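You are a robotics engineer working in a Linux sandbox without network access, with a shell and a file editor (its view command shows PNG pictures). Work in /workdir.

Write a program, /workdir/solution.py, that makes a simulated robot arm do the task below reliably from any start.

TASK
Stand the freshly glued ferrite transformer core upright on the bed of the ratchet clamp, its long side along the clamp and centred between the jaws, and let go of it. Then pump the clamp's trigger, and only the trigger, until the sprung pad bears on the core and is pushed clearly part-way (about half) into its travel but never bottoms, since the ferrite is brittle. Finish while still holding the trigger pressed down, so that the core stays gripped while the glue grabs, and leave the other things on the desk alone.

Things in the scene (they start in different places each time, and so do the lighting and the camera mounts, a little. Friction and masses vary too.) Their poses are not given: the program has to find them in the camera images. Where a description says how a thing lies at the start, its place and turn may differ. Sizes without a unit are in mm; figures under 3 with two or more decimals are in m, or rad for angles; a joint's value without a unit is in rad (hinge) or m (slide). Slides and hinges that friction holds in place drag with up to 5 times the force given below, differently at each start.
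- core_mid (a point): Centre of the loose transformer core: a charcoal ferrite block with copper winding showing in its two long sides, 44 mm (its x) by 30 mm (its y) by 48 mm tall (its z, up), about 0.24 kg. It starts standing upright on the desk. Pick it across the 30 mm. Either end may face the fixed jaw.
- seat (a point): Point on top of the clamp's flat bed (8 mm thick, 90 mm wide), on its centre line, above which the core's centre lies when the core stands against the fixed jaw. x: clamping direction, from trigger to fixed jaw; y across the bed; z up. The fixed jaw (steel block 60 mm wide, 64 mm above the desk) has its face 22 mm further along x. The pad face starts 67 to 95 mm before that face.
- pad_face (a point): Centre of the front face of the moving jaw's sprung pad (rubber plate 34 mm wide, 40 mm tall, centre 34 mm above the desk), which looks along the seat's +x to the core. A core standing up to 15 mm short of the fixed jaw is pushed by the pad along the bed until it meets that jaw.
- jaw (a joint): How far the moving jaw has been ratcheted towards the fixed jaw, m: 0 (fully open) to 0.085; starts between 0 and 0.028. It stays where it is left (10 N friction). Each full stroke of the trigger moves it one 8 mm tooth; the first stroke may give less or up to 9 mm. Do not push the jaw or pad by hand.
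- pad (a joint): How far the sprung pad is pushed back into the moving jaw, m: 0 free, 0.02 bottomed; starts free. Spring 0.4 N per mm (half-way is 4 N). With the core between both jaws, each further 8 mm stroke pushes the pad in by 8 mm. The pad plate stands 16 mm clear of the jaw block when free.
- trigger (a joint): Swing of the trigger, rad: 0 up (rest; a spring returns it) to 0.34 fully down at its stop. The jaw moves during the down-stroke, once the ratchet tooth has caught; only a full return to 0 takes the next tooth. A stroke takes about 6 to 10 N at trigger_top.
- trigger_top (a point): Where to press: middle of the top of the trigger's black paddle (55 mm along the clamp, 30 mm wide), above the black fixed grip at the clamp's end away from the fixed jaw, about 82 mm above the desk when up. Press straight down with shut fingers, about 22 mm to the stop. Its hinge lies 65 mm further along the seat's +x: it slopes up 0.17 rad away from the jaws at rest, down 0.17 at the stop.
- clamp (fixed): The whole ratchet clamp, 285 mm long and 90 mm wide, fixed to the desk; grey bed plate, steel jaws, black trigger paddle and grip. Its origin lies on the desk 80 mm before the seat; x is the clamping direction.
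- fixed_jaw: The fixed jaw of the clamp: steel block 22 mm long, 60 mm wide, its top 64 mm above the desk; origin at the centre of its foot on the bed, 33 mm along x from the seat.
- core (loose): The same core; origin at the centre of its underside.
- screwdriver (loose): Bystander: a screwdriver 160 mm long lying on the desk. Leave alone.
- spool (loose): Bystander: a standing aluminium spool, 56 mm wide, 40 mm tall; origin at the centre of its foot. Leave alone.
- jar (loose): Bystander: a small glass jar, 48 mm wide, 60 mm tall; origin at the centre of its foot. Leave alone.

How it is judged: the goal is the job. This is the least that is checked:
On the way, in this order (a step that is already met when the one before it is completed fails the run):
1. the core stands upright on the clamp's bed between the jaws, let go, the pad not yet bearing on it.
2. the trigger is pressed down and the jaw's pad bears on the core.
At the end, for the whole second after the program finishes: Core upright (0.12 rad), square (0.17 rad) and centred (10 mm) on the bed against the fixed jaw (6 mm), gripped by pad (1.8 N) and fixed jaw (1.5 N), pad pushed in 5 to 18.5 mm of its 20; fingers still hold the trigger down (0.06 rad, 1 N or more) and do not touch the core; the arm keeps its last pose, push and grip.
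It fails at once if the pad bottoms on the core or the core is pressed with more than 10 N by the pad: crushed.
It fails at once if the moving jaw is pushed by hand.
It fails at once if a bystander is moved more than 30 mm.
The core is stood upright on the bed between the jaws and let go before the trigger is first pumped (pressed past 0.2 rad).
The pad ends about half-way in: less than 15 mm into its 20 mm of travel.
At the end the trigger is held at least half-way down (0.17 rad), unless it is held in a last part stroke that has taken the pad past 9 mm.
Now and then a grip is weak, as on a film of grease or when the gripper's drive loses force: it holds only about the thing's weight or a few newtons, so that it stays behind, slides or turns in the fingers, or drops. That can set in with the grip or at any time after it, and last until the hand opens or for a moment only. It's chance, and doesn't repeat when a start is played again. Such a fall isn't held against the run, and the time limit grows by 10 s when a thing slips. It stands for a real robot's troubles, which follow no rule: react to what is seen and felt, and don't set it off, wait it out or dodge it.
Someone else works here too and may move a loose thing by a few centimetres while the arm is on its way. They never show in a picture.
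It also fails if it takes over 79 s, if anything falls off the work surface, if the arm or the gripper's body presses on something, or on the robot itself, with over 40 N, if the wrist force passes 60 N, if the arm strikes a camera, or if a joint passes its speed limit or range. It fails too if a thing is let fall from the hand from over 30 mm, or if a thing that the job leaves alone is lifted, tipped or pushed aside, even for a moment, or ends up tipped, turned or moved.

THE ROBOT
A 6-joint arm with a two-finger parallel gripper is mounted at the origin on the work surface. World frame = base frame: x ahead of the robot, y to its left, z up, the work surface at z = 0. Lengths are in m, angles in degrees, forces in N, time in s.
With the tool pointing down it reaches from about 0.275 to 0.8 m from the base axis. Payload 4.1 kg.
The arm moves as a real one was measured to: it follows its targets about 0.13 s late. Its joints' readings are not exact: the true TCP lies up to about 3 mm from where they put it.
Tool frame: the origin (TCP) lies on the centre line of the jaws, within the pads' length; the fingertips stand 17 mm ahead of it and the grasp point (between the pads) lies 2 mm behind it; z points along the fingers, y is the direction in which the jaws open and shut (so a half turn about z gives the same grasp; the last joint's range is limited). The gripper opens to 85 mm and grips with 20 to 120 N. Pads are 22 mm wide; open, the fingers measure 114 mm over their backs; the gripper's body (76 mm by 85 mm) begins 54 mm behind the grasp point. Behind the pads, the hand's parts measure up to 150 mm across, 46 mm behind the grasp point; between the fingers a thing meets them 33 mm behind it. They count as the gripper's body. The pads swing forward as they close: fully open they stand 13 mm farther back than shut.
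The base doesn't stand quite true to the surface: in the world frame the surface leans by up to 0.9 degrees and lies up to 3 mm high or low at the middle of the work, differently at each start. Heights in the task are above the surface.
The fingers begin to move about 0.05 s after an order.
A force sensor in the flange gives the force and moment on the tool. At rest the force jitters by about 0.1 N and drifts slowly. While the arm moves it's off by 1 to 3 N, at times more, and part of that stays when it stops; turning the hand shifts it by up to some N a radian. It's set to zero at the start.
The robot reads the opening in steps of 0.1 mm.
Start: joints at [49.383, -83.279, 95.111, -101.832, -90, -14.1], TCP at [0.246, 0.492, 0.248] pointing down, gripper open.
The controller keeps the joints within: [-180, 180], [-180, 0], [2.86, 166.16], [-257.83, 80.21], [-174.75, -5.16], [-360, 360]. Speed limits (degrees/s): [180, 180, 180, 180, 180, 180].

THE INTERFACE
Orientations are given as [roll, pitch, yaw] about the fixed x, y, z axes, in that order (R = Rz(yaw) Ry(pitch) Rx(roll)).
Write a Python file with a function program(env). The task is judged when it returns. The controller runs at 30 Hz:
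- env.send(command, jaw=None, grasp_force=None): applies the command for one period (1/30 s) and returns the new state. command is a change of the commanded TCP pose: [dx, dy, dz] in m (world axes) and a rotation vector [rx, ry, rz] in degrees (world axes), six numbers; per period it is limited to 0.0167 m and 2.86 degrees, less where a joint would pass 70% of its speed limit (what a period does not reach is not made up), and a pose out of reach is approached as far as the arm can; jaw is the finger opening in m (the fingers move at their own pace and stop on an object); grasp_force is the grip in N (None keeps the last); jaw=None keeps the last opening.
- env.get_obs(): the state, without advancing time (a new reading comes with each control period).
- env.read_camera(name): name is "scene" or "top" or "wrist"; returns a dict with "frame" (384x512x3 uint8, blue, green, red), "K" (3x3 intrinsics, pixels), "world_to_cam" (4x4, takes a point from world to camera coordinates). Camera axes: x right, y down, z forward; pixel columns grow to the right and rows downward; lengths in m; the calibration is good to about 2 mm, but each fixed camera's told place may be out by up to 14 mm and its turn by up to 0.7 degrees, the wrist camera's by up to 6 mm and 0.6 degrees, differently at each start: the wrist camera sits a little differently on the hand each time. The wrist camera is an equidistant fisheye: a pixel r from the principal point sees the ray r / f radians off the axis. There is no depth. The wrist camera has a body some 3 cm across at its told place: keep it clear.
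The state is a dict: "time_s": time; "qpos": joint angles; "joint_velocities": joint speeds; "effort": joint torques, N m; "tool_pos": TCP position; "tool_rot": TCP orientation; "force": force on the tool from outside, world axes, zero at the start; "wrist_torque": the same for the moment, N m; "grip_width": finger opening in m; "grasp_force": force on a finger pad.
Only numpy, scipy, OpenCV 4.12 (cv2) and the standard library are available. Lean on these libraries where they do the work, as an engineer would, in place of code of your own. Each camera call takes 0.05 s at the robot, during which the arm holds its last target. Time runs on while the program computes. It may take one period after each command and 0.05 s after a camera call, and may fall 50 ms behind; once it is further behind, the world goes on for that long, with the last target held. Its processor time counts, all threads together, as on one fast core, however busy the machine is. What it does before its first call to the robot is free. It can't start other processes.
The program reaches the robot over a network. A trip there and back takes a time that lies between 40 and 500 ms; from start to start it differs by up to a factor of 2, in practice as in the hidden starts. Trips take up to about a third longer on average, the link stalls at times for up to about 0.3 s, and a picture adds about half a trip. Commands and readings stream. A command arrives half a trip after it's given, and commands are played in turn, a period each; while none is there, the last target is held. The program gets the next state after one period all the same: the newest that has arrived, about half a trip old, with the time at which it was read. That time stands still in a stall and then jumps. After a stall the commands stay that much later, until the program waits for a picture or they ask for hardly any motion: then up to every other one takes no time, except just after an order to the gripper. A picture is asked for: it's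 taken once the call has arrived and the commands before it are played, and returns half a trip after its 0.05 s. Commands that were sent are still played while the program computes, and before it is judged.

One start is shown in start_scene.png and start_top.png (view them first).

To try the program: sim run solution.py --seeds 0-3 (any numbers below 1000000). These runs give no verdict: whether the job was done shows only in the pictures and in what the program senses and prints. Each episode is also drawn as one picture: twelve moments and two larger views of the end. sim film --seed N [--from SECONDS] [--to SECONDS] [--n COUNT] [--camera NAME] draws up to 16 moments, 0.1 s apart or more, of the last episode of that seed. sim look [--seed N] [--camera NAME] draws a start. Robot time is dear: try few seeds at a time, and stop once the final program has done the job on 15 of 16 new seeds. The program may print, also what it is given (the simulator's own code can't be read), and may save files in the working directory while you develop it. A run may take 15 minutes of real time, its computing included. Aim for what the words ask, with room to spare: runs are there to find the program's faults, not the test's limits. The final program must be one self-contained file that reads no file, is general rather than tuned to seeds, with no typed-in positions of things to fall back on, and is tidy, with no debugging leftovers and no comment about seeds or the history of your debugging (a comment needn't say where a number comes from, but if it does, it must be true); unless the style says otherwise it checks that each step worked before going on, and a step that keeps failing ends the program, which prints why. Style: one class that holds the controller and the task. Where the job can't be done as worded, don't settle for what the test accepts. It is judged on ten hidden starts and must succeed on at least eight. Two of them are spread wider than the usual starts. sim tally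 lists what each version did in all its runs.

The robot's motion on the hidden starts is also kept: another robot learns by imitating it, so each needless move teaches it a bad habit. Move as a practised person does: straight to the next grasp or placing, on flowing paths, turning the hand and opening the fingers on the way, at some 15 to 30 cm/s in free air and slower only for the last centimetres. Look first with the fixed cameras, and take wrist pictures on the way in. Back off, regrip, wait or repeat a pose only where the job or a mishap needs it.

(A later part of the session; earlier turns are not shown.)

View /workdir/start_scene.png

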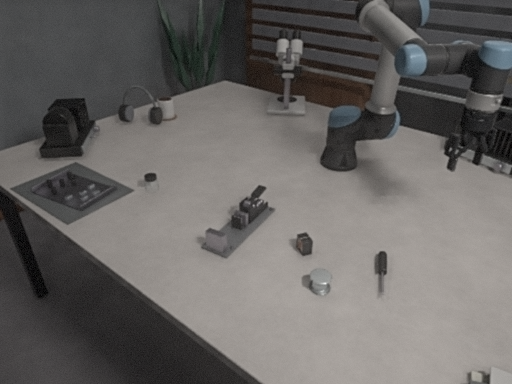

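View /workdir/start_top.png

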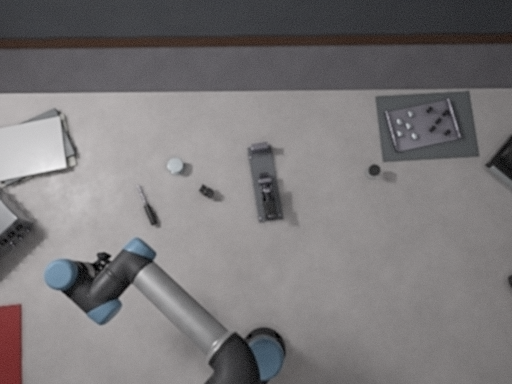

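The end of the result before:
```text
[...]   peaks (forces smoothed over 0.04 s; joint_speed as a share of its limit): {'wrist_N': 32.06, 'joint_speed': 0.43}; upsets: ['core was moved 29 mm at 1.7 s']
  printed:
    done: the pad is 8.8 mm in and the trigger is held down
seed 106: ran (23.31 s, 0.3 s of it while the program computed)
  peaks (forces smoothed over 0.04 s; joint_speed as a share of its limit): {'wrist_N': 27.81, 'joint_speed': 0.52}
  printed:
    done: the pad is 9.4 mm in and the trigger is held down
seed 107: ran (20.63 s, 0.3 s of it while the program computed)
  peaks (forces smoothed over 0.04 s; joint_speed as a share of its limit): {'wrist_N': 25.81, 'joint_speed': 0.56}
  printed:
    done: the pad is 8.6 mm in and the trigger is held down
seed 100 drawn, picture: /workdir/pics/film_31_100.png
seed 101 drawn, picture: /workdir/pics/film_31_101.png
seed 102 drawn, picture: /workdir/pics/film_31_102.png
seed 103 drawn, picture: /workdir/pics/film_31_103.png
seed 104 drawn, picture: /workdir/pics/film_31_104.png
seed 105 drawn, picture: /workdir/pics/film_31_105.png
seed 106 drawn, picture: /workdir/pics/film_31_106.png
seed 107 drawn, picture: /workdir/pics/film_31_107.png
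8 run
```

```bash
cd /workdir; sim run solution.py --seeds 108-115 | grep -v drawn; python3 -c "
import cv2,glob,numpy as np
f=[sorted(glob.glob(f'pics/film_*_{s}.png'))[-1] for s in range(100,116)]
im=[cv2.imread(x) for x in f]
w=[cv2.resize(i[675:1000,250:600],None,fx=1.45,fy=1.45) for i in im]
cv2.imwrite('a.png',np.vstack([np.hstack(w[i:i+4]) for i in range(0,16,4)]))
w=[cv2.resize(np.hstack([i[40:225,0:300],i[490:675,900:1200]]),None,fx=1.15,fy=1.15) for i in im]+[None]*2
w[16]=w[17]=w[0]*0
cv2.imwrite('b.png',np.vstack([np.hstack(w[i:i+3]) for i in range(0,18,3)]))
"
```

View /workdir/a.png

View /workdir/b.png

```text
seed 108: ran (21.39 s, 0.35 s of it while the program computed)
  peaks (forces smoothed over 0.04 s; joint_speed as a share of its limit): {'wrist_N': 27.95, 'joint_speed': 0.46}; upsets: ['core was moved 27 mm at 1.4 s']
  printed:
    done: the pad is 9.0 mm in and the trigger is held down
seed 109: ran (19.33 s, 0.31 s of it while the program computed)
  peaks (forces smoothed over 0.04 s; joint_speed as a share of its limit): {'wrist_N': 29.14, 'joint_speed': 0.43}
  printed:
    done: the pad is 8.8 mm in and the trigger is held down
seed 110: ran (18.34 s, 0.35 s of it while the program computed)
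  peaks (forces smoothed over 0.04 s; joint_speed as a share of its limit): {'wrist_N': 28.72, 'joint_speed': 0.5}
  printed:
    done: the pad is 8.8 mm in and the trigger is held down
seed 111: ran (21.94 s, 0.51 s of it while the program computed)
  peaks (forces smoothed over 0.04 s; joint_speed as a share of its limit): {'wrist_N': 31.81, 'joint_speed': 0.5}
  printed:
    the core slipped out of the fingers
    done: the pad is 8.4 mm in and the trigger is held down
seed 112: ran (21.35 s, 0.57 s of it while the program computed)
  peaks (forces smoothed over 0.04 s; joint_speed as a share of its limit): {'wrist_N': 29.69, 'joint_speed': 0.39}
  printed:
    done: the pad is 8.2 mm in and the trigger is held down
seed 113: ran (18.95 s, 0.4 s of it while the program computed)
  peaks (forces smoothed over 0.04 s; joint_speed as a share of its limit): {'wrist_N': 25.75, 'joint_speed': 0.53}
  printed:
    done: the pad is 8.6 mm in and the trigger is held down
seed 114: ran (19.24 s, 0.26 s of it while the program computed)
  peaks (forces smoothed over 0.04 s; joint_speed as a share of its limit): {'wrist_N': 24.27, 'joint_speed': 0.52}
  printed:
    done: the pad is 9.2 mm in and the trigger is held down
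seed 115: ran (20.69 s, 0.4 s of it while the program computed)
  peaks (forces smoothed over 0.04 s; joint_speed as a share of its limit): {'wrist_N': 28.56, 'joint_speed': 0.53}
  printed:
    done: the pad is 9.0 mm in and the trigger is held down
8 run
```

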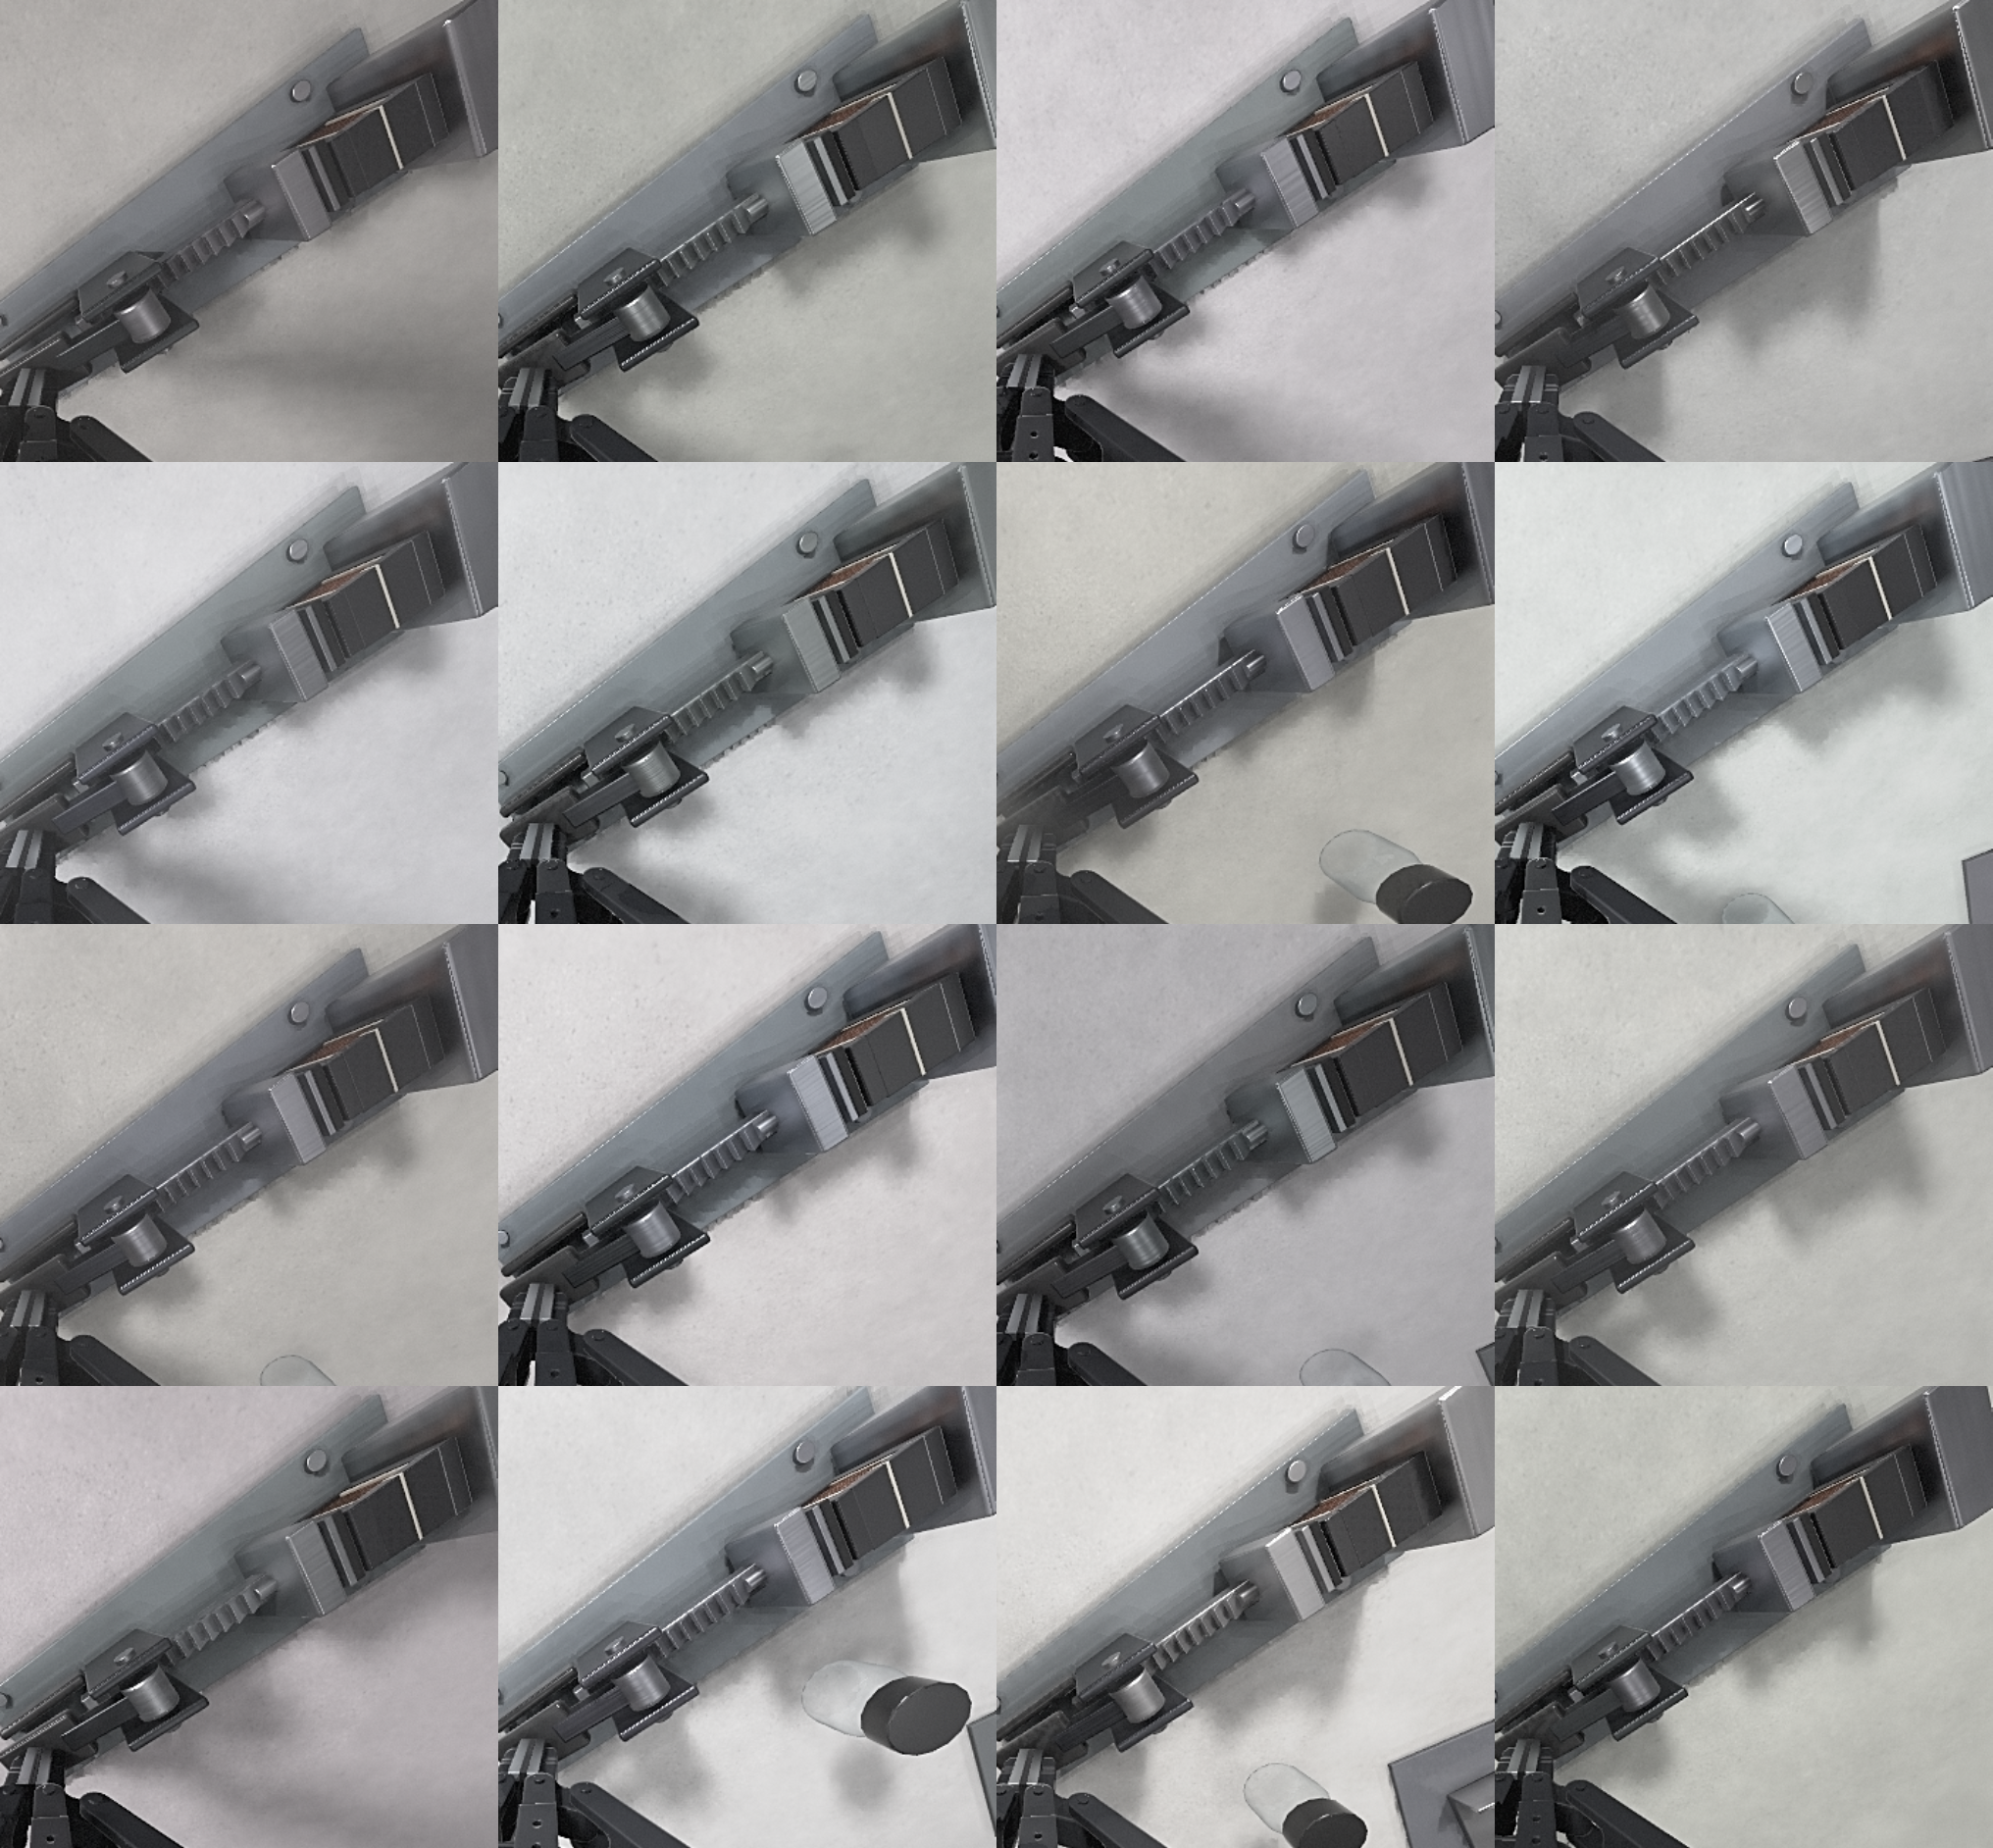

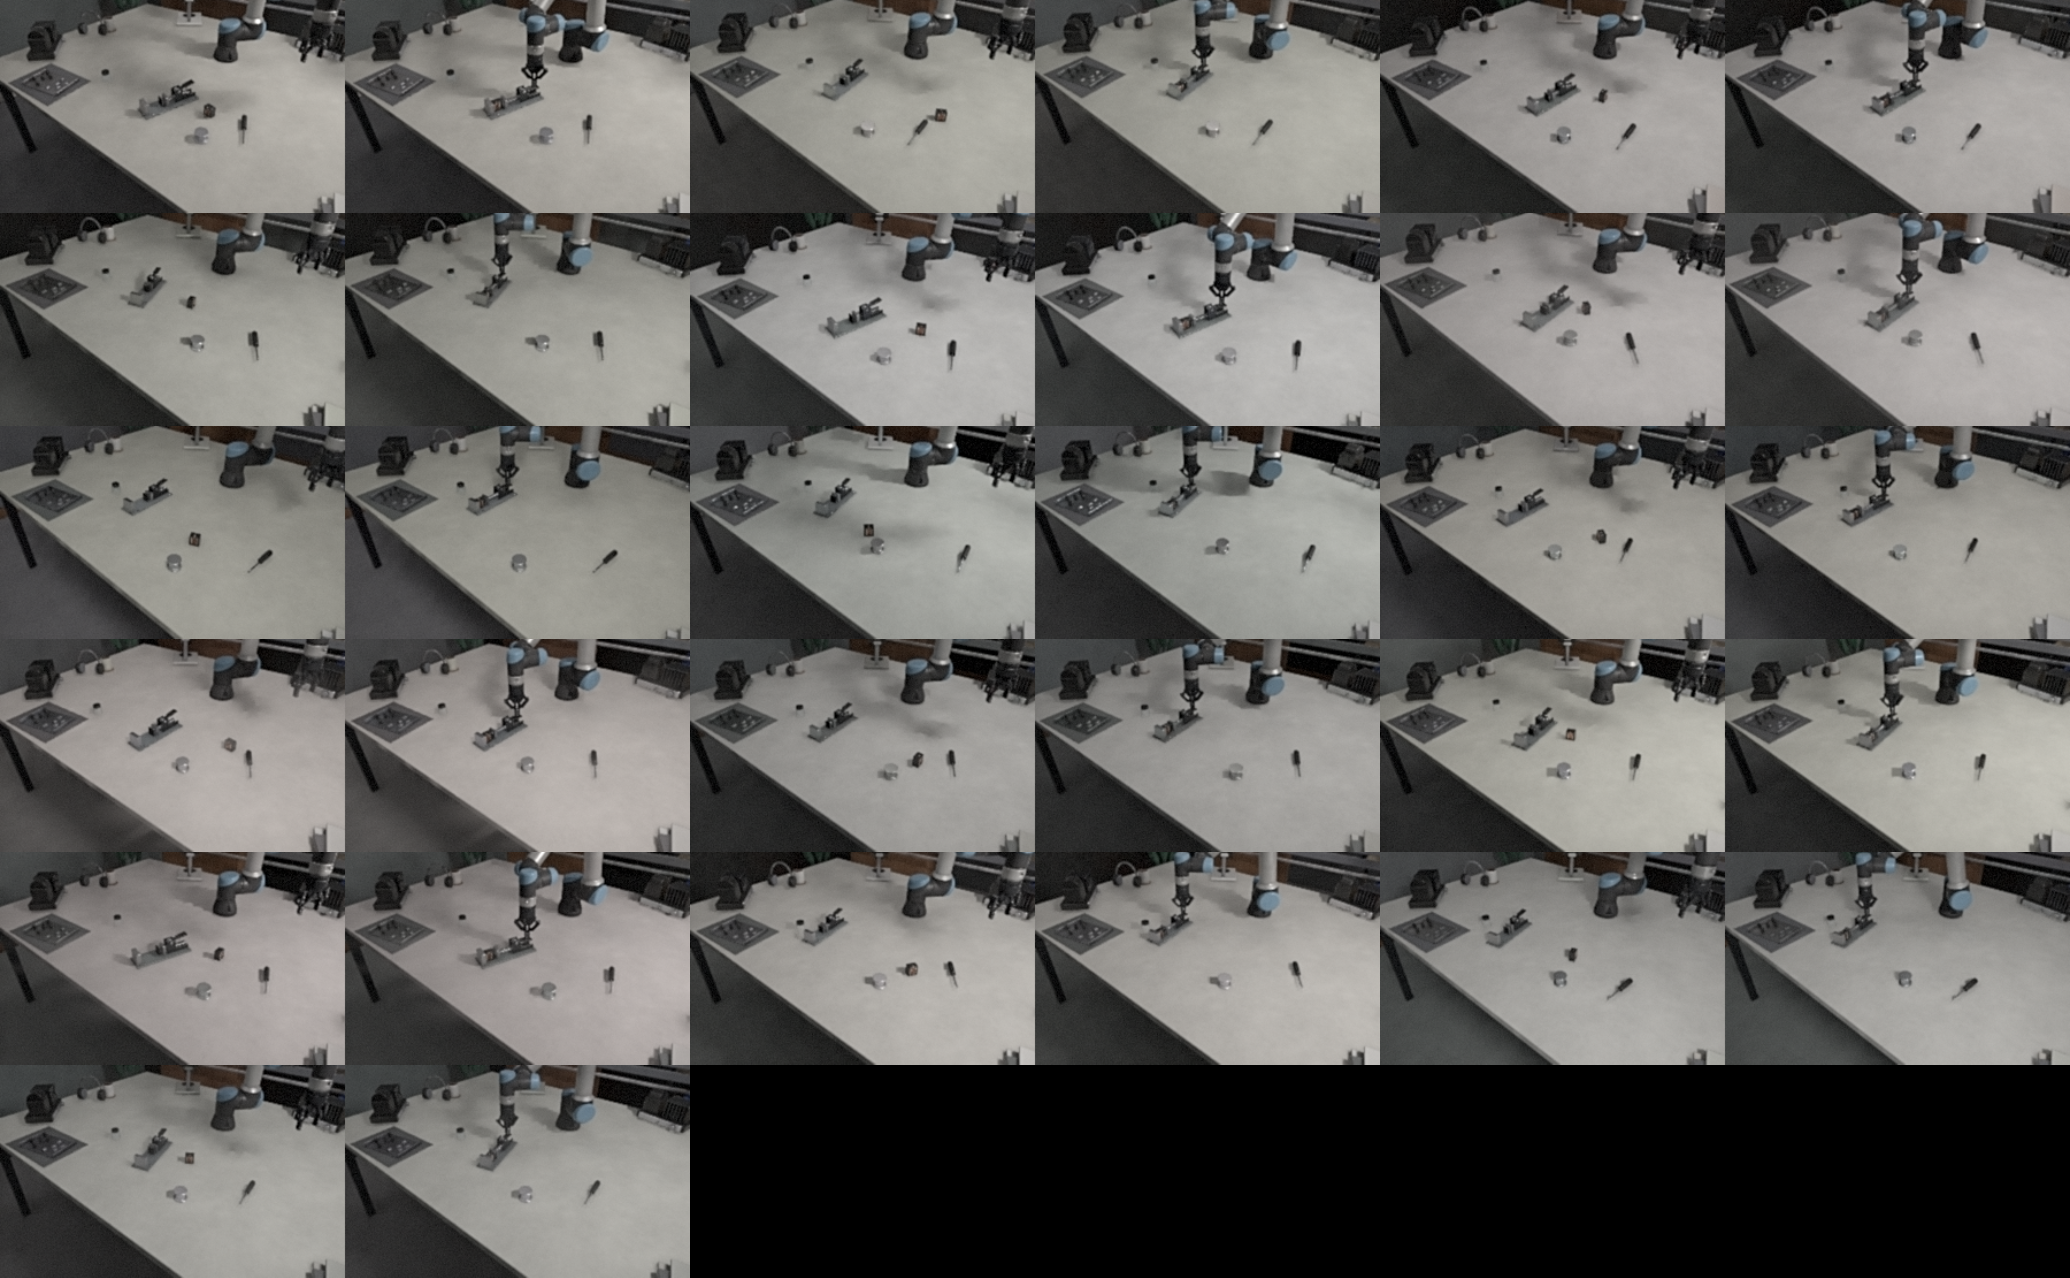

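```bash
cd /workdir; sim film --seed 111 --from 3.6 --to 8.1 --n 16 --camera wrist; sim tally | tail -25; md5sum solution.py
```

```text
picture: /workdir/pics/part_1_111.png
version 1, grab.py: 2 runs, on seeds 0-1; peak wrist force 0 N, highest fall 0 mm, largest shift of a thing to be left alone 0 mm
version 2, explore.py: 1 runs, on seeds 0; peak wrist force 2 N, highest fall 0 mm, largest shift of a thing to be left alone 0 mm
version 3, x1.py: 1 runs, on seeds 0; peak wrist force 61 N, highest fall 0 mm, largest shift of a thing to be left alone 0 mm
version 4, dev.py: 2 runs, on seeds 1-2; peak wrist force 28 N, highest fall 0 mm, largest shift of a thing to be left alone 0 mm
version 5, dev.py: 4 runs, on seeds 3-6; peak wrist force 31 N, highest fall 0 mm, largest shift of a thing to be left alone 0 mm
version 6, dev.py: 7 runs, on seeds 7-13; peak wrist force 30 N, highest fall 0 mm, largest shift of a thing to be left alone 0 mm
version 7, devf.py: 4 runs, on seeds 14-17; peak wrist force 14 N, highest fall 37 mm, largest shift of a thing to be left alone 0 mm
version 8, devf.py: 1 runs, on seeds 1; peak wrist force 62 N, highest fall 0 mm, largest shift of a thing to be left alone 0 mm
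version 9, devf.py: 1 runs, on seeds 1; peak wrist force 26 N, highest fall 0 mm, largest shift of a thing to be left alone 0 mm
version 10, solution.py as it stands: 16 runs, on seeds 100-115; peak wrist force 32 N, highest fall 0 mm, largest shift of a thing to be left alone 0 mm
ee3e244fbc1a94eaeb75c449dae16540  solution.py
```

View /workdir/pics/part_1_111.png

```bash
cd /workdir && md5sum solution.py && sim tally | tail -40
```

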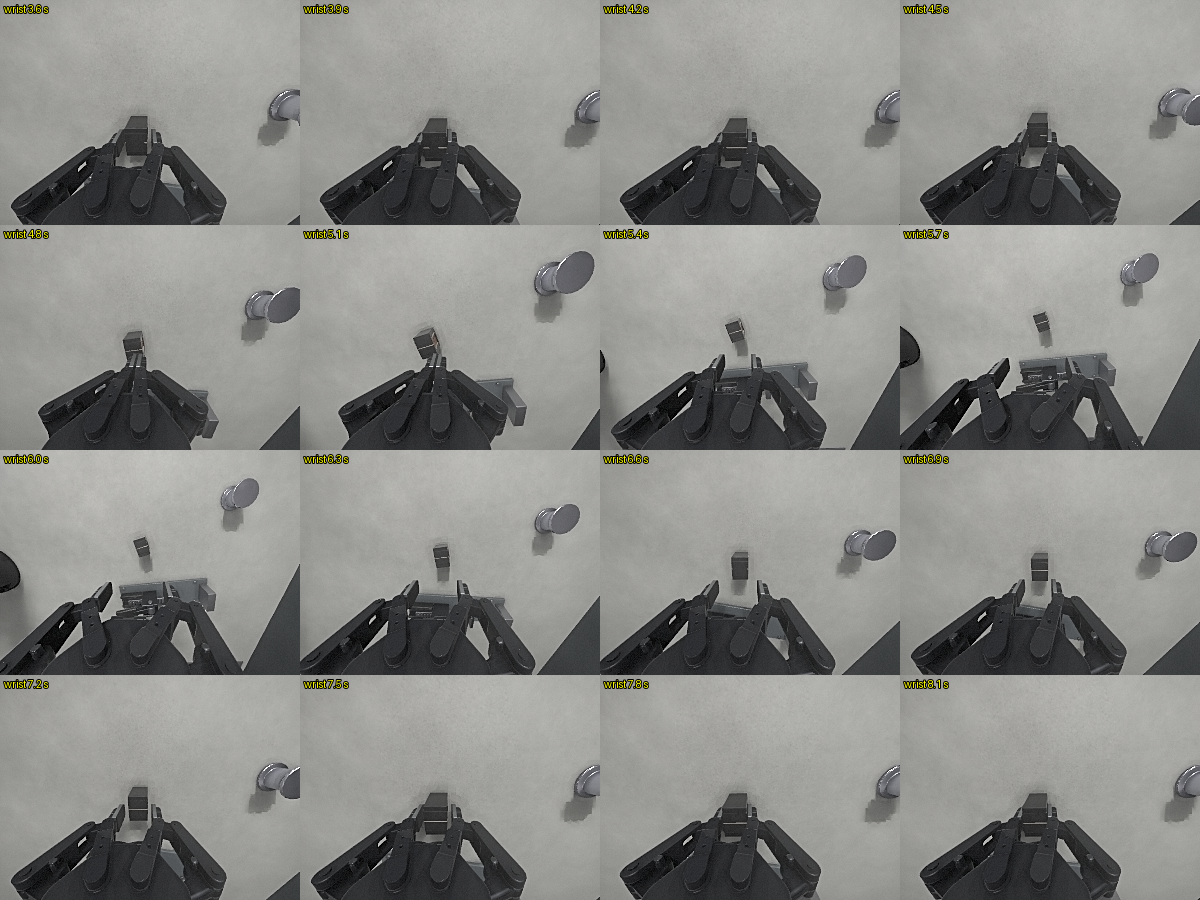

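```text
ee3e244fbc1a94eaeb75c449dae16540  solution.py
version 1, grab.py: 2 runs, on seeds 0-1; peak wrist force 0 N, highest fall 0 mm, largest shift of a thing to be left alone 0 mm
version 2, explore.py: 1 runs, on seeds 0; peak wrist force 2 N, highest fall 0 mm, largest shift of a thing to be left alone 0 mm
version 3, x1.py: 1 runs, on seeds 0; peak wrist force 61 N, highest fall 0 mm, largest shift of a thing to be left alone 0 mm
version 4, dev.py: 2 runs, on seeds 1-2; peak wrist force 28 N, highest fall 0 mm, largest shift of a thing to be left alone 0 mm
version 5, dev.py: 4 runs, on seeds 3-6; peak wrist force 31 N, highest fall 0 mm, largest shift of a thing to be left alone 0 mm
version 6, dev.py: 7 runs, on seeds 7-13; peak wrist force 30 N, highest fall 0 mm, largest shift of a thing to be left alone 0 mm
version 7, devf.py: 4 runs, on seeds 14-17; peak wrist force 14 N, highest fall 37 mm, largest shift of a thing to be left alone 0 mm
version 8, devf.py: 1 runs, on seeds 1; peak wrist force 62 N, highest fall 0 mm, largest shift of a thing to be left alone 0 mm
version 9, devf.py: 1 runs, on seeds 1; peak wrist force 26 N, highest fall 0 mm, largest shift of a thing to be left alone 0 mm
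version 10, solution.py as it stands: 16 runs, on seeds 100-115; peak wrist force 32 N, highest fall 0 mm, largest shift of a thing to be left alone 0 mm
```

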